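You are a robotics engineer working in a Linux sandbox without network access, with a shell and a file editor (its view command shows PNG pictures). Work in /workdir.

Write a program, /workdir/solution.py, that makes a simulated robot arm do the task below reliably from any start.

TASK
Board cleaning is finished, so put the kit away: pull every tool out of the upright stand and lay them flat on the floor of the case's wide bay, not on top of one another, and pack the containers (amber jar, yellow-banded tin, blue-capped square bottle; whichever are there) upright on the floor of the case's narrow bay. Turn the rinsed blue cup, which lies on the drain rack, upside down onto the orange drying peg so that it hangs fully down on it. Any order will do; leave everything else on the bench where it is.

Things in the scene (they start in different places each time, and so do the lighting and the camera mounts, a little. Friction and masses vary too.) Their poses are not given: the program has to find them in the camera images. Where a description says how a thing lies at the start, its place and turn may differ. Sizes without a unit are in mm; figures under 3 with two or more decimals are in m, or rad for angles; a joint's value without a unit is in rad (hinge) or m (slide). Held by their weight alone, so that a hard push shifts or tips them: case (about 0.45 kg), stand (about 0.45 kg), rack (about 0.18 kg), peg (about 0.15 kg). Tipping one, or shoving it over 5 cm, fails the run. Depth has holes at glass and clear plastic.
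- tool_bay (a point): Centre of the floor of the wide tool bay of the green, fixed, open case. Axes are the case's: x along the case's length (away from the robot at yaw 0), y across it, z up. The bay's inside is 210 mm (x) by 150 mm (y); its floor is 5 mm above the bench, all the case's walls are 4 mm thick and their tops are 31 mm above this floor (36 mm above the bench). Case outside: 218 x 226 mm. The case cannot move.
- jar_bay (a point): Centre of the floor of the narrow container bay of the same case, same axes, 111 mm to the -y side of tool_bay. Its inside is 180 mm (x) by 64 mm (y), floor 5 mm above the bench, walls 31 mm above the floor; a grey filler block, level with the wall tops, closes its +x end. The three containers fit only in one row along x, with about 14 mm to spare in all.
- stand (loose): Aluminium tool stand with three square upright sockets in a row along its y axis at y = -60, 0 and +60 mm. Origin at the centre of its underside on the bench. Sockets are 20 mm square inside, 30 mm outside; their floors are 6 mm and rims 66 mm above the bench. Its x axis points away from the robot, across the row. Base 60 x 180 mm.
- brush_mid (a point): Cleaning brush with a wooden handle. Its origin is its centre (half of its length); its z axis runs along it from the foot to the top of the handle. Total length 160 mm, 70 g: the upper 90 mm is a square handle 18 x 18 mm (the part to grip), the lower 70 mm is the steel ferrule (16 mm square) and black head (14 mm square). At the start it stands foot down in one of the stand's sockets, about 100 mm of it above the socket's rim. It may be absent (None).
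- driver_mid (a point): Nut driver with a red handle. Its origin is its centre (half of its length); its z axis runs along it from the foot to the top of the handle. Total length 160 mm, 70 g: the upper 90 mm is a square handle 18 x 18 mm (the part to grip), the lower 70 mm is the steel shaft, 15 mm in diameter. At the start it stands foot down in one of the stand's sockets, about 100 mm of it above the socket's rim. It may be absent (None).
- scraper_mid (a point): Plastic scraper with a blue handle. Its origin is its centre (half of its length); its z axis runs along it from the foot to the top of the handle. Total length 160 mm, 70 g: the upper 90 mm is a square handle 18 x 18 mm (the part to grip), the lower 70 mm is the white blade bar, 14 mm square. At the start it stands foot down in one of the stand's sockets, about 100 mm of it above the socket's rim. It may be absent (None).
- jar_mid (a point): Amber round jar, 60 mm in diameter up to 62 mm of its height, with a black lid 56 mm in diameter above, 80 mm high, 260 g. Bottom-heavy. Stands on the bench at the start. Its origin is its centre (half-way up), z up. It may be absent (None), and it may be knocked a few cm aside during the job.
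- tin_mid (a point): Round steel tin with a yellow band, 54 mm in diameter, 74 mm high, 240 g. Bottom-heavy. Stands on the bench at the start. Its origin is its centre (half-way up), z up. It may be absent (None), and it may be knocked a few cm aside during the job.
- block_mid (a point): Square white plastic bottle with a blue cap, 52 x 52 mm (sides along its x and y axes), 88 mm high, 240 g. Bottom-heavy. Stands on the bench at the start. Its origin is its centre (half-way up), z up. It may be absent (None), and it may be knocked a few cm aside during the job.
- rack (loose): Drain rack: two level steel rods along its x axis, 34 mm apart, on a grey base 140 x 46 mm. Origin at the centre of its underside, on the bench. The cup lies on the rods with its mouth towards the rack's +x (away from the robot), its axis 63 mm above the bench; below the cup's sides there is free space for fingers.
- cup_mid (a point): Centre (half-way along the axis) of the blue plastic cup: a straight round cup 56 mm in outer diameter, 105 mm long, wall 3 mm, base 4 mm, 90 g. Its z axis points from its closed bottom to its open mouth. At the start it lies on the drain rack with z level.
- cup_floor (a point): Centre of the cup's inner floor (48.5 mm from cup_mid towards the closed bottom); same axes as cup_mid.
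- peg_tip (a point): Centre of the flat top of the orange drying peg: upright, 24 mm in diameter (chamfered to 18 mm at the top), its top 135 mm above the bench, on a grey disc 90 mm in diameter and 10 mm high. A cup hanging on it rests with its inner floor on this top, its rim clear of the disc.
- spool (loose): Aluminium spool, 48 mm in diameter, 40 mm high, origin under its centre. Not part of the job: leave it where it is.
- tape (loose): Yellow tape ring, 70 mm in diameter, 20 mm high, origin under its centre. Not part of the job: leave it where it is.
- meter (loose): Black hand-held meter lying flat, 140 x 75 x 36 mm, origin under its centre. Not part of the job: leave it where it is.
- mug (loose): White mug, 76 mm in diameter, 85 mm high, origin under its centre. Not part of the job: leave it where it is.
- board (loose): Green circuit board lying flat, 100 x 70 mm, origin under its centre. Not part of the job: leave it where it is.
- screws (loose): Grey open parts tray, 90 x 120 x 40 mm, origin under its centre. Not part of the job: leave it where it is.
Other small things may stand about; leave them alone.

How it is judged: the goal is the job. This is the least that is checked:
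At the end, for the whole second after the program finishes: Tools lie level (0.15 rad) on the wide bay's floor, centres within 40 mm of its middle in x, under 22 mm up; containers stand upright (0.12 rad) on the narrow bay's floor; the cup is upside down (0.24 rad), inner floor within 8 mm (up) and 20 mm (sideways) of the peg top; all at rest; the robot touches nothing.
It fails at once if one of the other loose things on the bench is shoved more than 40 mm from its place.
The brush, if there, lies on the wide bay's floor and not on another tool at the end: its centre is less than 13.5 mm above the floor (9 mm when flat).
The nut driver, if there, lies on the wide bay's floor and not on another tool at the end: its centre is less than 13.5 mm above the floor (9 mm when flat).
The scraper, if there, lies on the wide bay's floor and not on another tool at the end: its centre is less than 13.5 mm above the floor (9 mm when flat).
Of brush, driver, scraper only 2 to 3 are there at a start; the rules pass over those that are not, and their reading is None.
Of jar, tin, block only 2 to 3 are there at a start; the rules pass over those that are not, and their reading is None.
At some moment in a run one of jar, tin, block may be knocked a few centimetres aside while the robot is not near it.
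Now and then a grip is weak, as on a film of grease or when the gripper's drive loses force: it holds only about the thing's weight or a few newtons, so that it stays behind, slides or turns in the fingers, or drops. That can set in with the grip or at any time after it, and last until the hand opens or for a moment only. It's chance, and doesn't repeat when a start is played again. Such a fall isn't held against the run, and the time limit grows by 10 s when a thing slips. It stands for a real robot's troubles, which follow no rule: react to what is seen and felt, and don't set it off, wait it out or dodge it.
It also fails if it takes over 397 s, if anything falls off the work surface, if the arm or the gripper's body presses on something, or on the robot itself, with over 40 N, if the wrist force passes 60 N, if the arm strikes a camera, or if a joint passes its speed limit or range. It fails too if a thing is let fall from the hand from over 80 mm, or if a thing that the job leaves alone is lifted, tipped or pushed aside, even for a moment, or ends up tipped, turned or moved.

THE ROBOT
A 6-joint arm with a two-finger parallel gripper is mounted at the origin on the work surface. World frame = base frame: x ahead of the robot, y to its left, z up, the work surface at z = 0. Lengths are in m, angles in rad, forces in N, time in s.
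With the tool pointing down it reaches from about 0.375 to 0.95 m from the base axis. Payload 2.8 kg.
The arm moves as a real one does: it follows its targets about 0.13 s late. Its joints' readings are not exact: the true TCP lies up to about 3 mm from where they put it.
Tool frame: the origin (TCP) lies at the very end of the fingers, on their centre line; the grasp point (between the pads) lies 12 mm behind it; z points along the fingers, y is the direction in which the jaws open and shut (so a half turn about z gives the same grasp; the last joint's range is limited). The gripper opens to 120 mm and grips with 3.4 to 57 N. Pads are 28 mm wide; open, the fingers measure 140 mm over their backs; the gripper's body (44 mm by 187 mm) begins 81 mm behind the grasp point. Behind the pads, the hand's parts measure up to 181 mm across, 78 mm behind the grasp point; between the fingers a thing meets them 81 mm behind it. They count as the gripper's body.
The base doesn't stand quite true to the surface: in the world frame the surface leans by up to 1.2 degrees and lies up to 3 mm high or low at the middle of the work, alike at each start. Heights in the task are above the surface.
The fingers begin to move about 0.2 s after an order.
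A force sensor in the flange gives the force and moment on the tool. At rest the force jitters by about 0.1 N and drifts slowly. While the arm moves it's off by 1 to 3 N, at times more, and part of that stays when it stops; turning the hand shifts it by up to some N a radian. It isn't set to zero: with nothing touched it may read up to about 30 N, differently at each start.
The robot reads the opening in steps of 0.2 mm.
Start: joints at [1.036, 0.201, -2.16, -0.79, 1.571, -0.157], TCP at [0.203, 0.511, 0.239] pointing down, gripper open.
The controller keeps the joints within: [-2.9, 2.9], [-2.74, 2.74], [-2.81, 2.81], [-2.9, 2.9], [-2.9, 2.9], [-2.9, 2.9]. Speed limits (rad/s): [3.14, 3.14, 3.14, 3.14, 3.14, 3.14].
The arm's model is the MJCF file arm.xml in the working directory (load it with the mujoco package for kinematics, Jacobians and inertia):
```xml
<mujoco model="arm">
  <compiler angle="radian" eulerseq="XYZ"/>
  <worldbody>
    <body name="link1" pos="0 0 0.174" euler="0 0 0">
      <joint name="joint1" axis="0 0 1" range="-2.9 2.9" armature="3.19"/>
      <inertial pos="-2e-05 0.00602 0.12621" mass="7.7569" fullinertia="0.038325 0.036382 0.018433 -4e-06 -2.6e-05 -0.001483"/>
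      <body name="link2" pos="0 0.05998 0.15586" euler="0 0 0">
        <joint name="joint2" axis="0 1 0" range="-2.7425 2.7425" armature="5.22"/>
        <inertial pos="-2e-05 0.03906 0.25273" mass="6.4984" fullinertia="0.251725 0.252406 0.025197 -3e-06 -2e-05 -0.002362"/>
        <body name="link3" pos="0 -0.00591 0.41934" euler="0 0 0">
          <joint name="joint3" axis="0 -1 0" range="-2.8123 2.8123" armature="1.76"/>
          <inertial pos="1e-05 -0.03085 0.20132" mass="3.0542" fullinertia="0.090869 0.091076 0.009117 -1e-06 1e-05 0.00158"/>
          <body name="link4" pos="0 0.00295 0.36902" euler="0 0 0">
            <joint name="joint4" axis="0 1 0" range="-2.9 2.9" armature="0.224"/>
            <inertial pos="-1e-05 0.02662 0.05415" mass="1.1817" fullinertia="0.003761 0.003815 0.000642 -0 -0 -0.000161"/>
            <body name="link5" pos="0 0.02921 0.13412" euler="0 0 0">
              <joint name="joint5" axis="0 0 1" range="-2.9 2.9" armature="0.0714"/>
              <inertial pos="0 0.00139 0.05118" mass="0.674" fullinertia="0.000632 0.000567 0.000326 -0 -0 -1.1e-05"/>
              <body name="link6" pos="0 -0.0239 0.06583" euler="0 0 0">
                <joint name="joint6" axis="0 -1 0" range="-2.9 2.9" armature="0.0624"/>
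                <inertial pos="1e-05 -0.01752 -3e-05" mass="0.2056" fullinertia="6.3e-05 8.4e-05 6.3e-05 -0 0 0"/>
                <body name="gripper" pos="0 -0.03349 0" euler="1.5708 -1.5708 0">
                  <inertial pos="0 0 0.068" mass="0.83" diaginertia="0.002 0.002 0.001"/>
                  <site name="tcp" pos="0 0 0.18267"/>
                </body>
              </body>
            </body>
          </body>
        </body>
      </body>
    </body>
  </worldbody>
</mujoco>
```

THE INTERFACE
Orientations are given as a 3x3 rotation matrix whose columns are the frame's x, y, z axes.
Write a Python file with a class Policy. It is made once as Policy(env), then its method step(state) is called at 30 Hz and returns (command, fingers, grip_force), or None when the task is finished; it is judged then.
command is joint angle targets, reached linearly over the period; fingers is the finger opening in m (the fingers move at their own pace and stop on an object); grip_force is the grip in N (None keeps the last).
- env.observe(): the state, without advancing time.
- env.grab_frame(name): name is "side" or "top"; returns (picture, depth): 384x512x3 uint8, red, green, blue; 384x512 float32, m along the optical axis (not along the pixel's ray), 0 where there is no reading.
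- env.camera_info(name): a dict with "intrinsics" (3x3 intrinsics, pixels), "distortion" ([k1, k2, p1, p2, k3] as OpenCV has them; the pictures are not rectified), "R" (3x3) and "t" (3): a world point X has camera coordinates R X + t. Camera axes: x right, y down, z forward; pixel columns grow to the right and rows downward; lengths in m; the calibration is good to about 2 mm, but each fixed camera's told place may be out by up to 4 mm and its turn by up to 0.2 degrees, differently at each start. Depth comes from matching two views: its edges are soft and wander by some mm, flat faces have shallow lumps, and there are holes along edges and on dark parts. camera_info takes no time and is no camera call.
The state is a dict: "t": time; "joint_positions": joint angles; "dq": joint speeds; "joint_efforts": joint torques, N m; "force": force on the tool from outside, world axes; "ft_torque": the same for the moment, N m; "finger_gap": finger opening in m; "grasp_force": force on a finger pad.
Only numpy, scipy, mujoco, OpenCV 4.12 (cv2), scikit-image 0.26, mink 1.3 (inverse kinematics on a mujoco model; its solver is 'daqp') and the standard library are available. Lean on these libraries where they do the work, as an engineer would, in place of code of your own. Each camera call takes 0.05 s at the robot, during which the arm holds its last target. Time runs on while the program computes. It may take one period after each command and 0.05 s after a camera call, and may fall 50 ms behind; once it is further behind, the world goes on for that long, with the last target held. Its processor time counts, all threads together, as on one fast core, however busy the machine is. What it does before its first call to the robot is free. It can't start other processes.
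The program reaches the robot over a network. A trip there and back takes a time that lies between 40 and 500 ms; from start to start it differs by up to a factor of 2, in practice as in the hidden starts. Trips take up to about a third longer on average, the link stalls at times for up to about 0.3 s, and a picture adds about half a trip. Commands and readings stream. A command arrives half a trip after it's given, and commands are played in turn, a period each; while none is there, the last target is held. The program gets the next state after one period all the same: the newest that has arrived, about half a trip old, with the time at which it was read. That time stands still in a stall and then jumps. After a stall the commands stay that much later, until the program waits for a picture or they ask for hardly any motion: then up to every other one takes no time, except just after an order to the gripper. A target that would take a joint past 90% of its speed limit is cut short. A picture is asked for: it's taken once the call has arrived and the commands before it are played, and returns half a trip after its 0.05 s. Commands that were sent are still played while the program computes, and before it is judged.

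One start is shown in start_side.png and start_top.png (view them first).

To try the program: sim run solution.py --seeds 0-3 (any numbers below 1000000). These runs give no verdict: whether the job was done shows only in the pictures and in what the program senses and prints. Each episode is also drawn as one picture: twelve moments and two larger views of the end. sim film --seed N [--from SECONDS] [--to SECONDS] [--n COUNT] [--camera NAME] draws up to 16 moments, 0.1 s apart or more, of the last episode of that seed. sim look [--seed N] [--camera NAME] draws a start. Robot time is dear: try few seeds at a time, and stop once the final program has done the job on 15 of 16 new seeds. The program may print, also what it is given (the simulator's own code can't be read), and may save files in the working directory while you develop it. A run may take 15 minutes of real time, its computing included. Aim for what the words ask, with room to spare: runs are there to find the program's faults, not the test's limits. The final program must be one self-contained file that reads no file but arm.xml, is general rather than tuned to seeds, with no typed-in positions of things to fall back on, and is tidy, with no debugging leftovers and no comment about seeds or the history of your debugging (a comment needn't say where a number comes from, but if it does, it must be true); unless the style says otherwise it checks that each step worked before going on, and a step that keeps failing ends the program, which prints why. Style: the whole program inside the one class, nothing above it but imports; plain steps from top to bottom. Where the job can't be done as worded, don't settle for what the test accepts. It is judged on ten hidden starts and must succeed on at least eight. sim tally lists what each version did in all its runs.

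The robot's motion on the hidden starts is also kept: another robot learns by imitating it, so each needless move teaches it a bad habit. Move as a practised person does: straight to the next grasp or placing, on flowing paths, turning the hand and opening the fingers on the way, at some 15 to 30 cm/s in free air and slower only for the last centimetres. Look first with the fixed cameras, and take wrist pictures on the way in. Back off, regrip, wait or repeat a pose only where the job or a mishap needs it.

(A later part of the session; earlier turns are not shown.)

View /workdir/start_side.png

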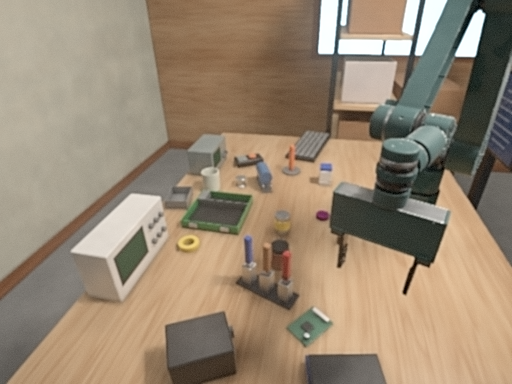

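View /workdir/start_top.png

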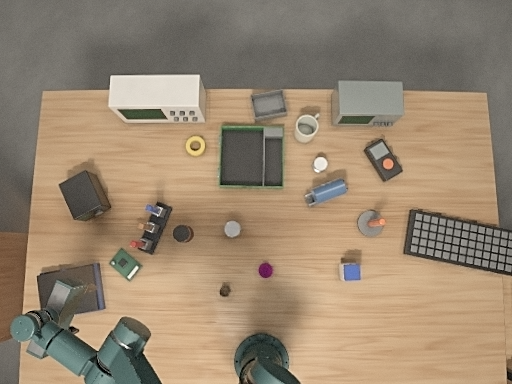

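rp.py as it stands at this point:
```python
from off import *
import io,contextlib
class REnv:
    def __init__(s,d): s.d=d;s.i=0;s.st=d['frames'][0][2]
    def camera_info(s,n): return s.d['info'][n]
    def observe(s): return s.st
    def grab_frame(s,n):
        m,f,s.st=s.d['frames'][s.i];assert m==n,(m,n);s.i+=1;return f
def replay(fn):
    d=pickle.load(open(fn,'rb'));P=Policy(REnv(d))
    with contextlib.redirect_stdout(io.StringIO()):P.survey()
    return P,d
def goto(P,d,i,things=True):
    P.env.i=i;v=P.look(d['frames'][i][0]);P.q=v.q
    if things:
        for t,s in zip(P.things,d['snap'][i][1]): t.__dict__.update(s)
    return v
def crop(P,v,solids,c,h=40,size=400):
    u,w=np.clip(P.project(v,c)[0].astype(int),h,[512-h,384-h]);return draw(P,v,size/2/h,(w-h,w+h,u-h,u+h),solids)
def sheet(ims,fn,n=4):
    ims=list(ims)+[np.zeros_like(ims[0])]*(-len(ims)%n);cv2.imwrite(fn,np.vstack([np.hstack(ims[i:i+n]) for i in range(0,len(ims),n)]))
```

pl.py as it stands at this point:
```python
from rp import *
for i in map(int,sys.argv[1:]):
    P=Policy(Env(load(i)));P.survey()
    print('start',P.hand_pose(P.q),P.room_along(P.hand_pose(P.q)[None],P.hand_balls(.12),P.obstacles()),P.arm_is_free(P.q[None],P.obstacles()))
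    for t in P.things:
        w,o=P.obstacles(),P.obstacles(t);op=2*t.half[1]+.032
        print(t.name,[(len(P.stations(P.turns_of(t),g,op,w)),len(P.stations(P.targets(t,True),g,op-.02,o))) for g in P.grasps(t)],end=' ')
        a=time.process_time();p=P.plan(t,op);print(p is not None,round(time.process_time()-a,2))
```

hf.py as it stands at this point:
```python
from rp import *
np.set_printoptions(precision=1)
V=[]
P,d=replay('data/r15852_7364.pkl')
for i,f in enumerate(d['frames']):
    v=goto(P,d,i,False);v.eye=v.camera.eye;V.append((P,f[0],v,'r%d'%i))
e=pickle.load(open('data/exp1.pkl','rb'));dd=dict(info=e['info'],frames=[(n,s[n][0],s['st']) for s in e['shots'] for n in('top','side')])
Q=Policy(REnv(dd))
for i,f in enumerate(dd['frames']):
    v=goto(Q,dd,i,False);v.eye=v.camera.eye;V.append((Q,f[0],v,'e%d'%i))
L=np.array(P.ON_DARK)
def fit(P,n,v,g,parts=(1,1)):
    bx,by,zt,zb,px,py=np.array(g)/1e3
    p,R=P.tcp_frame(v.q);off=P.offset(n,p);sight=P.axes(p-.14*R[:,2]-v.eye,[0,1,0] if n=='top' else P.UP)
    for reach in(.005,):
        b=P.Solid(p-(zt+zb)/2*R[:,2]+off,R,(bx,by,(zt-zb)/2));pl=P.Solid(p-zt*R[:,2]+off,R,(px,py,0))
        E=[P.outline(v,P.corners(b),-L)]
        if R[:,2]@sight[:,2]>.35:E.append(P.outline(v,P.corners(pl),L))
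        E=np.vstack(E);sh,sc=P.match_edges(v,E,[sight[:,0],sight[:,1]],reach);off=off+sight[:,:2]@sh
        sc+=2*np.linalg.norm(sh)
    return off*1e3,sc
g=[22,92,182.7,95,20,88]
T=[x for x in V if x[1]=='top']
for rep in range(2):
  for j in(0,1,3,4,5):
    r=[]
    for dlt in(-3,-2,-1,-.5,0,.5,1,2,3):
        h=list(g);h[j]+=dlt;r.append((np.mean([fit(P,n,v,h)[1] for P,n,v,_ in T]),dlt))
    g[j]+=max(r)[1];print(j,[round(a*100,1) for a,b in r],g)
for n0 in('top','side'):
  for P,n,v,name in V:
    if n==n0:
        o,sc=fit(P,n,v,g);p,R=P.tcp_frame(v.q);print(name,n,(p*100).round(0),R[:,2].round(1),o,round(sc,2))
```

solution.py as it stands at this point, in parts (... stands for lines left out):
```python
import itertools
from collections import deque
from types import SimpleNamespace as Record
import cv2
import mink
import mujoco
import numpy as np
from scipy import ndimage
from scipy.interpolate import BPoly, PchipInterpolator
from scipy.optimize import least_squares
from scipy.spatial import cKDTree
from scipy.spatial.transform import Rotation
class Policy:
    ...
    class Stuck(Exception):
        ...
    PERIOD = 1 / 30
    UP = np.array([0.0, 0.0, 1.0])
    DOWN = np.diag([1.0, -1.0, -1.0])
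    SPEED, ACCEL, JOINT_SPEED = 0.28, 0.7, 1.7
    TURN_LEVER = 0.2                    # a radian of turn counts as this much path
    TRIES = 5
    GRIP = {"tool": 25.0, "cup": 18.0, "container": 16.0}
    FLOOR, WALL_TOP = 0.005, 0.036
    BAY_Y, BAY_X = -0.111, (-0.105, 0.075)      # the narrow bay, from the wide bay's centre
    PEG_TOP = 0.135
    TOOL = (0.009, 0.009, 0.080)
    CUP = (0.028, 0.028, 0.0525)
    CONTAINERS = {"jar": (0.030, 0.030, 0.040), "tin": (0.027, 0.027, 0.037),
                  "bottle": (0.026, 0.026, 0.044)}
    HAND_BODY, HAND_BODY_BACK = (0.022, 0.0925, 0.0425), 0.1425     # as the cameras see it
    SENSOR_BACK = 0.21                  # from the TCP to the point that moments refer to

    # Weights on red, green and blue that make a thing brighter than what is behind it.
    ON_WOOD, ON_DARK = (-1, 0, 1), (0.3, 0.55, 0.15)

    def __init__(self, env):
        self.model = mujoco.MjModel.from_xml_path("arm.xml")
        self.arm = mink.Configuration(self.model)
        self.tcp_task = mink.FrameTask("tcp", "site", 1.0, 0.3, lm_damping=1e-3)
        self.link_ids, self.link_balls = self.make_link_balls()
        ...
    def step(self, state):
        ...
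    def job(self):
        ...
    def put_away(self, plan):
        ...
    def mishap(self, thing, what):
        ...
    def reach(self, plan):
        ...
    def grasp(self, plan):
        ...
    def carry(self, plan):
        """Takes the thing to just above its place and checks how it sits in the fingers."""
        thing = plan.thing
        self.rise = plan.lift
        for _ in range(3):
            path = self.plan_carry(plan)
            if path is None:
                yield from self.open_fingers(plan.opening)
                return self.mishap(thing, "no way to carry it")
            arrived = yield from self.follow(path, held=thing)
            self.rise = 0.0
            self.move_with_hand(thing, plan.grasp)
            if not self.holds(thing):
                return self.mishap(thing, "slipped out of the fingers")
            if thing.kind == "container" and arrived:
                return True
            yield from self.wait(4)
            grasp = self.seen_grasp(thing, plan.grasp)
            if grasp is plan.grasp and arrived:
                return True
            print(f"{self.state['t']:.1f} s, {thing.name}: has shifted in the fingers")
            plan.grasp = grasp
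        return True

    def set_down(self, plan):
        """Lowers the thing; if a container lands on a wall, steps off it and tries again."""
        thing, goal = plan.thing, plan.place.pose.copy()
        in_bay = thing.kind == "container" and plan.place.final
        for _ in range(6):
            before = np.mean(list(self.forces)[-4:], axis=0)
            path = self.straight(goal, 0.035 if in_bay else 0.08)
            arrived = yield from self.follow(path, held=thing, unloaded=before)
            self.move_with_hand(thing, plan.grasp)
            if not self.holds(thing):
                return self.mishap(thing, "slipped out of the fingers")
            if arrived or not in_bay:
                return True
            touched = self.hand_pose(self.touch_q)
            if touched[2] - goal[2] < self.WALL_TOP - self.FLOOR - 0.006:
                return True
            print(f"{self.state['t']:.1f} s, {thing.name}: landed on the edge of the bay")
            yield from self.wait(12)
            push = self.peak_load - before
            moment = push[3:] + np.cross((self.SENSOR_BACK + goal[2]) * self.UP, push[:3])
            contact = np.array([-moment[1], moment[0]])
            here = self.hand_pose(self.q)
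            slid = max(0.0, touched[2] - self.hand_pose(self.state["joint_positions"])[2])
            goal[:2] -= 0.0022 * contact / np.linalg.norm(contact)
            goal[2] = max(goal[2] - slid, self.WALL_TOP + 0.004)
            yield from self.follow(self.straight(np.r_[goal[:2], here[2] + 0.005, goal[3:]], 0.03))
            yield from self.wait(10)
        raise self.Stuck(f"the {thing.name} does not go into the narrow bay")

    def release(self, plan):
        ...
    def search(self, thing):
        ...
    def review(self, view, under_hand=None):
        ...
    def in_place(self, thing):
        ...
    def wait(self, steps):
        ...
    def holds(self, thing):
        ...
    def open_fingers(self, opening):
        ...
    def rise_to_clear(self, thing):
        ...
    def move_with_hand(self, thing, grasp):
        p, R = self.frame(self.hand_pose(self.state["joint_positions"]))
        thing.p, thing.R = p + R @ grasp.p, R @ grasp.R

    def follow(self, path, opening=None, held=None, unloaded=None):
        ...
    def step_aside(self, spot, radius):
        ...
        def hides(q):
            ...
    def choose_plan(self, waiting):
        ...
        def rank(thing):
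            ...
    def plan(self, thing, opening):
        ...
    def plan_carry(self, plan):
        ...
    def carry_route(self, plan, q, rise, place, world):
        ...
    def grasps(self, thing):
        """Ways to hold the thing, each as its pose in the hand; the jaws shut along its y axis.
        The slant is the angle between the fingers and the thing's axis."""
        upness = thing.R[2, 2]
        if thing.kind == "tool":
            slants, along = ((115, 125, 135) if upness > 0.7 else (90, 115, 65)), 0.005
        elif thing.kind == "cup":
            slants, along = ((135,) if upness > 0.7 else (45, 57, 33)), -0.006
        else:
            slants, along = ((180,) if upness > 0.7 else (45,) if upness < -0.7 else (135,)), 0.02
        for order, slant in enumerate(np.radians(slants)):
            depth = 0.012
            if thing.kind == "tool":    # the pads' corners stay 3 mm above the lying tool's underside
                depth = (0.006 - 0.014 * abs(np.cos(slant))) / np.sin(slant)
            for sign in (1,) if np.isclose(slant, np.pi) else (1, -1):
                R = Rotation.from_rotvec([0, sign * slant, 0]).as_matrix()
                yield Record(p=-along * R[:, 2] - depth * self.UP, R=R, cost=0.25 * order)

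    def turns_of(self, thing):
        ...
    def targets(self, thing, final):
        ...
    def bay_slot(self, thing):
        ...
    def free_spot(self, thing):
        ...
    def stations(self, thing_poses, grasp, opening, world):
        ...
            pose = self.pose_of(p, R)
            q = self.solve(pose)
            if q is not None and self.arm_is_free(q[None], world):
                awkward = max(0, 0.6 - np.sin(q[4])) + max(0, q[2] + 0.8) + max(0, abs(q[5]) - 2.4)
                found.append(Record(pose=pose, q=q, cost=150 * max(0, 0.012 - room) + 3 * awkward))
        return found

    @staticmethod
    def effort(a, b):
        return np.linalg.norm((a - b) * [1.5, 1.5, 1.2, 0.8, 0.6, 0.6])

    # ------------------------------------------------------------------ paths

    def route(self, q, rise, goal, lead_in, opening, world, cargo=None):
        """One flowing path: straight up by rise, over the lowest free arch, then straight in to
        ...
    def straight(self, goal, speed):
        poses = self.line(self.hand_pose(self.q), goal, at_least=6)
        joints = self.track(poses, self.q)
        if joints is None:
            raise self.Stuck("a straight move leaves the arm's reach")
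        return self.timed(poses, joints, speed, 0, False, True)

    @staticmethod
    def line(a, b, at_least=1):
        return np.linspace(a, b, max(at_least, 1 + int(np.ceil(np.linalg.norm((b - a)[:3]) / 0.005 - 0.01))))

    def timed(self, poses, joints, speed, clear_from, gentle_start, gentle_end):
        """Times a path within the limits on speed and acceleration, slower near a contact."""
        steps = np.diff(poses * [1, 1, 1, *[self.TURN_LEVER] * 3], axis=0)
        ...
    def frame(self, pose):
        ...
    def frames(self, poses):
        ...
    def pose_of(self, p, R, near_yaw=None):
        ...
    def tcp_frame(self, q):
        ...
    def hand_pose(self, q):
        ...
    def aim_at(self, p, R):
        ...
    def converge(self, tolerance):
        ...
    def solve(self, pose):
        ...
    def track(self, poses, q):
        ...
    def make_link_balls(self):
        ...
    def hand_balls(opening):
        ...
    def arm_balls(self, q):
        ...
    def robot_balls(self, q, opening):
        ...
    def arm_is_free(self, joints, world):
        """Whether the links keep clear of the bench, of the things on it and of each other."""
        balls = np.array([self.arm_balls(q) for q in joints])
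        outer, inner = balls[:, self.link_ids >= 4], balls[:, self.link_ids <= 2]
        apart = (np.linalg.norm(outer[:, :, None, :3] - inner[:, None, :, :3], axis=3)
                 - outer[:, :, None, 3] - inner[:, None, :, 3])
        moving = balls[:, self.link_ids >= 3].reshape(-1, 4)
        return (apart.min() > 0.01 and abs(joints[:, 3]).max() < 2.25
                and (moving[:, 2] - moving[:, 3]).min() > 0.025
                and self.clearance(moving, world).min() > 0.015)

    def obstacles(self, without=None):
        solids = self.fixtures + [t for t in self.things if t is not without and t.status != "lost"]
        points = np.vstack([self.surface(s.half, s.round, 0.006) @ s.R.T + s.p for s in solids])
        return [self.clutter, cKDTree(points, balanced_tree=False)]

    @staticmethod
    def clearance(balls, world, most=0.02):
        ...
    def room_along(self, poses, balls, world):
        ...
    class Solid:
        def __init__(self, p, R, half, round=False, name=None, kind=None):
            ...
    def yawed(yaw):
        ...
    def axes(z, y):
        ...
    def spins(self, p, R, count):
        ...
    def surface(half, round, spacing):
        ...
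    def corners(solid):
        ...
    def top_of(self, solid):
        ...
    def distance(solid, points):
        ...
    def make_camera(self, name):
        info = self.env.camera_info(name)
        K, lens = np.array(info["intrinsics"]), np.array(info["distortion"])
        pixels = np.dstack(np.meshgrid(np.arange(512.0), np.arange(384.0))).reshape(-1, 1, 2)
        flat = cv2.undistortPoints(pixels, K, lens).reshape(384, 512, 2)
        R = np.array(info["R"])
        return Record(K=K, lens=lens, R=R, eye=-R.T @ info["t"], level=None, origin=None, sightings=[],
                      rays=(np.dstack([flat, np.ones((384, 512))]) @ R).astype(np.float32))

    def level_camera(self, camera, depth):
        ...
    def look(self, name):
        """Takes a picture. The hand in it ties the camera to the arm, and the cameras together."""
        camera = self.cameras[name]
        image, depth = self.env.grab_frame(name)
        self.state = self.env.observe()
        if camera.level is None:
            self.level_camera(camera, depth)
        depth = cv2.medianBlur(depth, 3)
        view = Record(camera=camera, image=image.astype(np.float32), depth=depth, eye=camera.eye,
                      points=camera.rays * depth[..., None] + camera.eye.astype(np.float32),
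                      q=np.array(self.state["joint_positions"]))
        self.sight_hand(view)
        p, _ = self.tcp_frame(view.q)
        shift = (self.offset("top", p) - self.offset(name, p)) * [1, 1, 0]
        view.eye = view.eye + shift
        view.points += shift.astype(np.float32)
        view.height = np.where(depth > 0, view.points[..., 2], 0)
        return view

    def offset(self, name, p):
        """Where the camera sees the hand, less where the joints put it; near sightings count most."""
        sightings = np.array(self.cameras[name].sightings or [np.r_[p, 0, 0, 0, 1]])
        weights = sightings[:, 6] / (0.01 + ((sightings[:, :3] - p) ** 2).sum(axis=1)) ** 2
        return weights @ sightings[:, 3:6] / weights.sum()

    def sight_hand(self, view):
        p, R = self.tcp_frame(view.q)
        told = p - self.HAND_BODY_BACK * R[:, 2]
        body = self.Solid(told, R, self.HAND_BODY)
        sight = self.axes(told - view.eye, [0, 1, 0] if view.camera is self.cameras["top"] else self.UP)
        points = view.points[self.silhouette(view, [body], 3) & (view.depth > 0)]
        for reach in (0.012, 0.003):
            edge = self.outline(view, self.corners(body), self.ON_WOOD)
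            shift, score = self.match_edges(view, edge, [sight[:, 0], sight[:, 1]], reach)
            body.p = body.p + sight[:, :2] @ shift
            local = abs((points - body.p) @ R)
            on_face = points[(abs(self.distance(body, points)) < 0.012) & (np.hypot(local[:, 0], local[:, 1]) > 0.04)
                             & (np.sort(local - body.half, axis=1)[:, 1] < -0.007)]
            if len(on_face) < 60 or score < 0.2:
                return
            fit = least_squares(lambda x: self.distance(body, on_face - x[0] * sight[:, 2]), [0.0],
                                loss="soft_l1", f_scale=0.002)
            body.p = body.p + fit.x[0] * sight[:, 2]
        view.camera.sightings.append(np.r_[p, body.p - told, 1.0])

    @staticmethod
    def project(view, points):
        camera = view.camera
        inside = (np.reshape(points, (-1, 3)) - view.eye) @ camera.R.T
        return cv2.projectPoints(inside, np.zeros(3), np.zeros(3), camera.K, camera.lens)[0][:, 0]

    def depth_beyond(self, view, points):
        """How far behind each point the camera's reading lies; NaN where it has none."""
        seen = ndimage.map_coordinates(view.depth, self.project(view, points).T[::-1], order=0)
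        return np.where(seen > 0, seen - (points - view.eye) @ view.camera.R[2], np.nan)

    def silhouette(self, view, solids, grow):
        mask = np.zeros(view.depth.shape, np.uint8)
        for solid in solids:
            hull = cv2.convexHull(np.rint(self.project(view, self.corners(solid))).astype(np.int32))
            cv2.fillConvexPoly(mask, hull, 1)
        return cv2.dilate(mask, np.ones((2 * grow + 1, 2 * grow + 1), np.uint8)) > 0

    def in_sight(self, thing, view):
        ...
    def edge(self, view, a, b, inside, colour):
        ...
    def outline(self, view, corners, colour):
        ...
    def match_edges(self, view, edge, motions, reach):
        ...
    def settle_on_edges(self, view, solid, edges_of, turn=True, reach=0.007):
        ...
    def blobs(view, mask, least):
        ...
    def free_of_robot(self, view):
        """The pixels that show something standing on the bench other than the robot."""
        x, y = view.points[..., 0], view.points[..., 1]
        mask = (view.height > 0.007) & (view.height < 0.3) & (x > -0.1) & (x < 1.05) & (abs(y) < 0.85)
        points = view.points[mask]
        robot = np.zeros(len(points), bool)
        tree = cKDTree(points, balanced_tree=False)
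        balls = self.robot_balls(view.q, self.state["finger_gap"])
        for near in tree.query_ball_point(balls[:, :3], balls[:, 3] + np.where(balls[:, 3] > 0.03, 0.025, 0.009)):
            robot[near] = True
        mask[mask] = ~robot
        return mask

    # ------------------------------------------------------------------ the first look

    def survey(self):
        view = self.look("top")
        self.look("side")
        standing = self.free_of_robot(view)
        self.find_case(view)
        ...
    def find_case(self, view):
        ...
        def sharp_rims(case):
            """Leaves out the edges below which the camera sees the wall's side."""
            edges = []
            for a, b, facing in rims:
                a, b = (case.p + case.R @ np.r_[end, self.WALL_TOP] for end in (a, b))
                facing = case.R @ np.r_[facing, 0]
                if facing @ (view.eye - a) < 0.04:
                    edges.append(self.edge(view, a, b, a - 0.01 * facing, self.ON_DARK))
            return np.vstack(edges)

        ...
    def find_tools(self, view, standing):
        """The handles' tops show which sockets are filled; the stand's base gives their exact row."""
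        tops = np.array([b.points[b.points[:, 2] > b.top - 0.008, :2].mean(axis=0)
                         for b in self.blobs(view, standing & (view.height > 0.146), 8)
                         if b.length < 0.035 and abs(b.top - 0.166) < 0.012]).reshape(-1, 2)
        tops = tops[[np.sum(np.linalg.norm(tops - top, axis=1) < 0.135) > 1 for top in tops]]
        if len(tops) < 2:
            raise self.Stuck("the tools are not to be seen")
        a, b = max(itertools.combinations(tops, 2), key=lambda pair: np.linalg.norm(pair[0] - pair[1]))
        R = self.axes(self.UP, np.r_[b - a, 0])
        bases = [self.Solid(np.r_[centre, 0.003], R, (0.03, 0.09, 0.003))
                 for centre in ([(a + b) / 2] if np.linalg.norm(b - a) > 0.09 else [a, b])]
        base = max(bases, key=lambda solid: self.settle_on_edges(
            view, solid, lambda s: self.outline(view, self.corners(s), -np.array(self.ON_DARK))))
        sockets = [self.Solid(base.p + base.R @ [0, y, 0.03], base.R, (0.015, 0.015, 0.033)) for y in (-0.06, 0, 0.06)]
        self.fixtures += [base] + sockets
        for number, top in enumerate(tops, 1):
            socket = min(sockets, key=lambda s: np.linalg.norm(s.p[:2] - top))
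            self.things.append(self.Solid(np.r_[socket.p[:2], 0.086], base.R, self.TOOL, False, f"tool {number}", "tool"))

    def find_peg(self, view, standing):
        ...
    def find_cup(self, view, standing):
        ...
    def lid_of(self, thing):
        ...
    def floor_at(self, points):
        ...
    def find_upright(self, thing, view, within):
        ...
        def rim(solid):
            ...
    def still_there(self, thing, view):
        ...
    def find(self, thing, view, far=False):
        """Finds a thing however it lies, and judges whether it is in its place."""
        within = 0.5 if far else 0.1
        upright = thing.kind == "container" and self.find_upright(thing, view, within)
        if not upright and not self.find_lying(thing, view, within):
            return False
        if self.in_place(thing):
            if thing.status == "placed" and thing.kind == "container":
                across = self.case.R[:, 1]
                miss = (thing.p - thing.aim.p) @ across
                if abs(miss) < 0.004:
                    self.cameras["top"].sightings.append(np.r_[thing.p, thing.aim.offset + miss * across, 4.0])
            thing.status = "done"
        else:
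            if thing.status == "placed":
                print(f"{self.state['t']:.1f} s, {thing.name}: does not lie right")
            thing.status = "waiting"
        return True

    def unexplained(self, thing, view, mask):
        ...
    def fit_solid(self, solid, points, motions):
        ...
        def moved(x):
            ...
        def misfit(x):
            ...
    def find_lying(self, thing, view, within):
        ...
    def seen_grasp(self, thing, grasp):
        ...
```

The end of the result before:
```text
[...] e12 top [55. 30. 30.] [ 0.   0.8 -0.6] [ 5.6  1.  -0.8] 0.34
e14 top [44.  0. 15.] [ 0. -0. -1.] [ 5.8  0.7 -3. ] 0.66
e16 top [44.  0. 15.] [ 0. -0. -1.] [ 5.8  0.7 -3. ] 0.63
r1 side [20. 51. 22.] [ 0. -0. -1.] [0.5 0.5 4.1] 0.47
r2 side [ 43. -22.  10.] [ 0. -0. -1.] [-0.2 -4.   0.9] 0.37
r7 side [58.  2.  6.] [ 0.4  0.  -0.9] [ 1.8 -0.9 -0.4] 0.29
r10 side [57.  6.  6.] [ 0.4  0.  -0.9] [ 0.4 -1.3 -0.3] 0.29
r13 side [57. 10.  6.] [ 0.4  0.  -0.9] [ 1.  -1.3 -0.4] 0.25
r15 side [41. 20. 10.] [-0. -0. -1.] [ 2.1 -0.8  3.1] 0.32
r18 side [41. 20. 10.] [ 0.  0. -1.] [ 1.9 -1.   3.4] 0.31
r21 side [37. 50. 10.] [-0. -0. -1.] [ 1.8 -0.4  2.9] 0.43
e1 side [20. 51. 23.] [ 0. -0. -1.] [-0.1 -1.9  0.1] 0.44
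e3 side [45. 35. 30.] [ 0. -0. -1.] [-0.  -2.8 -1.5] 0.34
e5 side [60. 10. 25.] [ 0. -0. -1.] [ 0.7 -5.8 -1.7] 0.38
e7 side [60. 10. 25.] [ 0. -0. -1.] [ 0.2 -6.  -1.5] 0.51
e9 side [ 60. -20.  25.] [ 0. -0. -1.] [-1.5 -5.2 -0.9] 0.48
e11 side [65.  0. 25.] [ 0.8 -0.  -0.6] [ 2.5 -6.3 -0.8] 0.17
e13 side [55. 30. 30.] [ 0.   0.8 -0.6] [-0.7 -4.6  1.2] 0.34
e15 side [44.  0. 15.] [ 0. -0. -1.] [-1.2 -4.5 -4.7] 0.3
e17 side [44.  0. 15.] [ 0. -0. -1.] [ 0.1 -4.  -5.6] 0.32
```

```bash
cd /workdir; python - <<'E'
s=open('solution.py').read()
def rep(a,b,n=1):
    global s
    assert s.count(a)>=1,a
    s=s.replace(a,b)
def between(a,b,new):
    global s
    i=s.index(a);j=s.index(b,i);s=s[:i]+new+s[j:]
between("    def offset(self","    @staticmethod\n    def project",'''    def offset(self, name, p):
        """Where the camera sees the hand, less where the joints put it; near sightings count most."""
        sightings = self.cameras[name].sightings
        if not len(sightings):
            return np.zeros(3)
        weights = sightings[:, 6] / (0.03 + ((sightings[:, :3] - p) ** 2).sum(axis=1)) ** 2
        return weights @ sightings[:, 3:6] / weights.sum()

    def add_sighting(self, name, p, offset, weight):
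        camera = self.cameras[name]
        doubt = np.linalg.norm(offset - self.offset(name, p)) / 0.003 if len(camera.sightings) > 2 else 0
        camera.sightings = np.vstack([camera.sightings, np.r_[p, offset, weight / (1 + doubt ** 4)]])

    def sight_hand(self, name, view):
        """Fits the gripper's body: sideways by its outline and its bright back plate, in range by depth."""
        p, R = self.tcp_frame(view.q)
        told = p - self.HAND_BODY_BACK * R[:, 2]
        body = self.Solid(told + self.offset(name, p), R, self.HAND_BODY)
        sight = self.axes(told - view.eye, [0, 1, 0] if name == "top" else self.UP)
        points = view.points[self.silhouette(view, [body], 3) & (view.depth > 0)]
        for reach in (0.012 if len(view.camera.sightings) < 3 else 0.004, 0.002):
            edges = [self.outline(view, self.corners(body), self.DARK)]
            if reach > 0.002:
                edges.append(self.outline(view, self.corners(body), self.ON_WOOD))
            if R[:, 2] @ sight[:, 2] > 0.35:
                plate = self.Solid(body.p - body.half[2] * R[:, 2], R, self.HAND_PLATE)
                edges.append(self.outline(view, self.corners(plate), self.BRIGHT))
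            shift, score = self.match_edges(view, np.vstack(edges), [sight[:, 0], sight[:, 1]], reach)
            body.p = body.p + sight[:, :2] @ shift
            local = abs((points - body.p) @ R)
            on_face = points[(abs(self.distance(body, points)) < 0.012) & (np.hypot(local[:, 0], local[:, 1]) > 0.04)
                             & (np.sort(local - body.half, axis=1)[:, 1] < -0.007)]
            if len(on_face) < 60 or score < 0.15:
                return
            fit = least_squares(lambda x: self.distance(body, on_face - x[0] * sight[:, 2]), [0.0],
                                loss="soft_l1", f_scale=0.002)
            body.p = body.p + fit.x[0] * sight[:, 2]
        self.add_sighting(name, p, body.p - told, (score / 0.5) ** 2)

''')
rep("self.sight_hand(view)","self.sight_hand(name, view)")
rep("sightings=[],","sightings=np.zeros((0, 7)),")
rep('self.cameras["top"].sightings.append(np.r_[thing.p, thing.aim.offset + miss * across, 4.0])','self.add_sighting("top", thing.p, thing.aim.offset + miss * across, 1.0)')
between("    HAND_BODY, HAND","    SENSOR_BACK",'''    HAND_BODY, HAND_PLATE = (0.022, 0.0925, 0.0415), (0.020, 0.0875, 0)     # as the cameras see them
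    HAND_BODY_BACK = 0.1435             # from the TCP to the centre of the gripper's body
''')
rep("ON_WOOD, ON_DARK = (-1, 0, 1), (0.3, 0.55, 0.15)","ON_WOOD, BRIGHT, DARK = (-1, 0, 1), (0.3, 0.55, 0.15), (-0.3, -0.55, -0.15)")
rep("-np.array(self.ON_DARK)","self.DARK");rep("self.ON_DARK","self.BRIGHT")
between("        mask = (view.height > 0.007) & (view.height < 0.3)","    # ------------------------------------------------------------------ the first",'''        mask = (view.height > 0.007) & (x > -0.1) & (x < 1.05) & (abs(y) < 0.85)
        robot = view.height > 0.3
        low = mask & ~robot
        inside = np.zeros(low.sum(), bool)
        balls = self.robot_balls(view.q, self.state["finger_gap"])
        tree = cKDTree(view.points[low], balanced_tree=False)
        for near in tree.query_ball_point(balls[:, :3], balls[:, 3] + np.where(balls[:, 3] > 0.03, 0.02, 0.008)):
            inside[near] = True
        robot[low] = inside
        return mask & (cv2.dilate(robot.astype(np.uint8), np.ones((7, 7), np.uint8)) == 0)

''')
between("        outer, inner = balls","    def obstacles",'''        for outer, inner in ((self.link_ids >= 4, self.link_ids <= 2), (self.link_ids == 5, self.link_ids == 3)):
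            a, b = balls[:, outer, None], balls[:, None, inner]
            if np.any(np.linalg.norm(a[..., :3] - b[..., :3], axis=3) < a[..., 3] + b[..., 3] + 0.008):
                return False
        moving = balls[:, self.link_ids >= 3].reshape(-1, 4)
        return (joints[:, 3].max() < 2.0 and (moving[:, 2] - moving[:, 3]).min() > 0.02
                and self.clearance(moving, world).min() > 0.012)

''')
rep("(45, 57, 33)), -0.006","(57, 45, 69, 33)), -0.006")
rep('''            self.move_with_hand(thing, plan.grasp)
            if not self.holds(thing):
                return self.mishap(thing, "slipped out of the fingers")
            if arrived or''','''            self.move_with_hand(thing, plan.grasp)
            if not self.holds(thing):
                return self.mishap(thing, "slipped out of the fingers")
            if arrived or''')
rep('''        p, R = self.frame(self.hand_pose(self.state["joint_positions"]))
        thing.p, thing.R''','''        p, R = self.frame(self.hand_pose(self.q if self.holds(thing) else self.state["joint_positions"]))
        thing.p, thing.R''')
open('solution.py','w').write(s)
E
cat > hf.py <<'E'
from rp import *
np.set_printoptions(precision=1)
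e=pickle.load(open('data/exp1.pkl','rb'));dd=dict(info=e['info'],frames=[(n,s[n][0],s['st']) for s in e['shots'] for n in('top','side')])
for d in (pickle.load(open('data/r15852_7364.pkl','rb')),dd):
  P=Policy(REnv(d))
  for i,f in enumerate(d['frames']):
    k=len(P.cameras[f[0]].sightings);goto(P,d,i,False);c=P.cameras[f[0]].sightings
    if f[0]=='top':print(i,f[0],c[-1,3:]*[1e3,1e3,1e3,1] if len(c)>k else None)
E
python hf.py; OMP_NUM_THREADS=1 python pl.py 0 1 2 3 4 5 6 7 8 9 10 11 | grep -v Found
```

```text
0 top [ 2.3 -1.7  1.1  0.7]
3 top [ 1.  -2.2  2.4  1.2]
4 top [ 2.5 -3.1  2.   1.4]
5 top [ 0.7 -3.4  4.8  0.3]
6 top [ 0.1 -2.8  2.6  1.1]
8 top [ 3.4 -4.1  1.1  0.2]
9 top [ 0.8 -3.   2.9  0.9]
11 top [ 3.7 -3.3  0.5  0.4]
12 top [ 0.4 -3.7  3.8  0.8]
14 top [ 3.4 -3.2  1.   0.5]
16 top [ 2.2 -2.3  0.3  0.8]
17 top [ 2.6 -3.   1.8  1.2]
19 top [ 2.6 -3.   0.7  1.3]
20 top [ 2.4 -3.   1.8  1. ]
22 top [ 2.7 -3.   1.8  0.8]
23 top [ 1.8 -3.2  1.3  0.9]
0 top [ 6.1  4.  -1.4  0.7]
2 top [ 5.7  0.6 -1.5  1.7]
4 top [ 5.6 -0.6 -1.7  1. ]
6 top [ 5.7 -0.6 -1.7  1.7]
8 top [ 3.5 -0.5 -1.1  0.7]
10 top [ 7.6 -2.5 -2.4  0.2]
12 top [ 5.   1.  -0.6  0.5]
14 top [ 5.8  0.3 -2.9  1.6]
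16 top [ 5.8  0.5 -3.3  1.6]
start [ 0.205   0.5141  0.2274 -0.0106 -0.0084  1.193 ] [0.02] True
tool 1 [(1, 1), (1, 1), (2, 1), (3, 1), (2, 1), (3, 0)] True 0.16
tool 2 [(2, 1), (3, 1), (3, 1), (3, 1), (3, 1), (3, 0)] True 0.16
jar [(16, 1)] False 0.5
bottle [(3, 1)] True 0.08
cup [(1, 8), (1, 7), (1, 10), (1, 9), (1, 5), (1, 4), (0, 10), (0, 10)] True 0.22
start [ 0.1974  0.516   0.2252 -0.0131 -0.0109  1.193 ] [0.02] True
tool 1 [(2, 1), (3, 1), (1, 1), (2, 1), (2, 1), (3, 0)] True 0.16
tool 2 [(2, 1), (3, 1), (1, 1), (2, 1), (2, 1), (3, 0)] True 0.23
jar [(16, 1)] True 0.1
tin [(16, 1)] True 0.06
bottle [(3, 1)] False 0.25
cup [(1, 10), (1, 8), (1, 10), (1, 10), (1, 8), (1, 4), (0, 10), (0, 10)] True 0.29
start [ 0.2051  0.5105  0.2259 -0.0084 -0.0052  1.193 ] [0.02] True
tool 1 [(1, 1), (1, 1), (1, 1), (2, 1), (2, 1), (2, 0)] True 0.1
tool 2 [(2, 1), (2, 1), (0, 1), (1, 1), (1, 1), (1, 0)] True 0.15
tool 3 [(1, 1), (1, 1), (1, 1), (2, 1), (2, 1), (2, 0)] True 0.16
jar [(16, 1)] True 0.15
bottle [(4, 1)] True 0.11
cup [(1, 10), (0, 8), (1, 10), (0, 10), (1, 6), (0, 4), (0, 10), (0, 10)] True 0.49
start [ 0.2013  0.5079  0.2253 -0.0068 -0.0091  1.193 ] [0.02] True
tool 1 [(0, 1), (2, 1), (3, 1), (3, 1), (3, 1), (3, 0)] True 0.18
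tool 2 [(1, 1), (3, 1), (0, 1), (1, 1), (2, 1), (2, 0)] True 0.23
tool 3 [(1, 1), (2, 1), (1, 1), (2, 1), (2, 1), (2, 0)] True 0.25
jar [(16, 1)] False 0.65
tin [(16, 1)] True 0.13
bottle [(2, 1)] True 0.3
cup [(1, 10), (1, 7), (1, 10), (1, 8), (1, 8), (1, 4), (0, 11), (0, 10)] True 0.41
start [ 0.1994  0.5104  0.2262 -0.0084 -0.0103  1.193 ] [0.02] True
tool 1 [(2, 1), (3, 1), (2, 1), (3, 1), (2, 1), (3, 0)] True 0.16
tool 2 [(1, 1), (3, 1), (2, 1), (2, 1), (2, 1), (2, 0)] True 0.2
tool 3 [(0, 1), (1, 1), (2, 1), (2, 1), (3, 1), (3, 0)] True 0.19
tin [(14, 1)] True 0.13
bottle [(4, 1)] True 0.29
cup [(1, 9), (0, 6), (1, 9), (0, 7), (1, 8), (0, 4), (0, 10), (0, 9)] True 0.31
start [ 0.2018  0.5111  0.2248 -0.0091 -0.0087  1.193 ] [0.02] True
tool 1 [(0, 1), (2, 1), (2, 1), (3, 1), (3, 1), (3, 0)] True 0.14
tool 2 [(0, 1), (2, 1), (3, 1), (3, 1), (3, 1), (3, 0)] True 0.14
tin [(16, 2)] True 0.1
bottle [(2, 2)] True 0.08
cup [(0, 10), (0, 7), (0, 11), (0, 10), (1, 8), (0, 4), (0, 11), (0, 10)] False 0.35
start [ 0.1981  0.5074  0.2256 -0.0055 -0.0086  1.193 ] [0.02] True
tool 1 [(0, 1), (2, 1), (3, 1), (3, 0), (3, 1), (3, 0)] True 0.14
tool 2 [(1, 1), (2, 1), (1, 1), (2, 0), (2, 1), (2, 0)] True 0.14
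tool 3 [(1, 1), (2, 1), (2, 1), (3, 0), (2, 1), (3, 0)] True 0.17
jar [(16, 1)] True 0.11
tin [(16, 1)] True 0.16
bottle [(4, 1)] False 0.33
cup [(1, 9), (1, 6), (1, 10), (1, 8), (1, 8), (1, 4), (0, 10), (0, 10)] False 0.75
start [ 0.1976  0.5076  0.2258 -0.0084 -0.0072  1.193 ] [0.02] True
tool 1 [(0, 1), (2, 1), (3, 1), (3, 1), (3, 1), (3, 0)] True 0.16
tool 2 [(0, 1), (2, 1), (1, 1), (2, 1), (2, 1), (2, 0)] True 0.21
tool 3 [(1, 1), (2, 1), (1, 1), (2, 1), (3, 1), (3, 0)] True 0.19
jar [(16, 1)] False 0.49
tin [(16, 1)] True 0.13
bottle [(3, 1)] True 0.07
cup [(1, 10), (0, 8), (1, 10), (0, 10), (1, 8), (0, 4), (0, 10), (0, 10)] False 0.62
start [ 0.2023  0.5085  0.2261 -0.0089 -0.0089  1.193 ] [0.02] True
tool 1 [(0, 1), (2, 1), (2, 1), (3, 1), (3, 1), (3, 0)] True 0.15
tool 2 [(2, 1), (3, 1), (0, 1), (1, 1), (2, 1), (2, 0)] True 0.17
tool 3 [(1, 1), (2, 1), (1, 1), (2, 1), (2, 1), (3, 0)] True 0.2
jar [(16, 1)] True 0.19
bottle [(3, 1)] False 0.3
cup [(1, 9), (1, 6), (1, 10), (1, 10), (1, 5), (1, 4), (0, 10), (0, 10)] False 0.66
start [ 0.2071  0.5119  0.2264 -0.0081 -0.0065  1.193 ] [0.02] True
tool 1 [(1, 1), (1, 1), (2, 1), (3, 1), (2, 1), (3, 0)] True 0.14
tool 2 [(1, 1), (1, 1), (2, 1), (2, 1), (2, 1), (2, 0)] True 0.14
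tool 3 [(2, 1), (2, 1), (3, 1), (3, 1), (3, 1), (3, 0)] True 0.19
tin [(16, 2)] True 0.09
bottle [(3, 2)] True 0.07
cup [(1, 9), (0, 7), (1, 10), (0, 10), (1, 5), (0, 4), (0, 11), (0, 10)] True 0.14
start [ 0.2027  0.509   0.225  -0.0114 -0.011   1.193 ] [0.02] True
tool 1 [(0, 1), (2, 1), (3, 1), (3, 0), (3, 1), (3, 0)] True 0.18
tool 2 [(1, 1), (3, 1), (0, 1), (1, 0), (2, 1), (2, 0)] True 0.23
tool 3 [(1, 1), (2, 1), (1, 1), (2, 0), (2, 1), (2, 0)] True 0.19
tin [(16, 1)] True 0.13
bottle [(4, 1)] True 0.1
cup [(1, 9), (1, 6), (0, 10), (0, 8), (1, 8), (1, 4), (0, 11), (0, 10)] True 0.27
start [ 0.1947  0.5087  0.2254 -0.0083 -0.0127  1.193 ] [0.02] True
tool 1 [(1, 1), (2, 1), (1, 1), (2, 0), (2, 1), (2, 0)] True 0.21
tool 2 [(2, 1), (3, 1), (0, 1), (1, 0), (1, 1), (1, 0)] True 0.18
tool 3 [(1, 1), (2, 1), (1, 1), (2, 0), (2, 1), (2, 0)] True 0.22
jar [(16, 1)] True 0.15
bottle [(4, 1)] True 0.12
cup [(1, 9), (1, 6), (0, 11), (0, 10), (1, 8), (1, 4), (0, 11), (0, 10)] False 0.98
```

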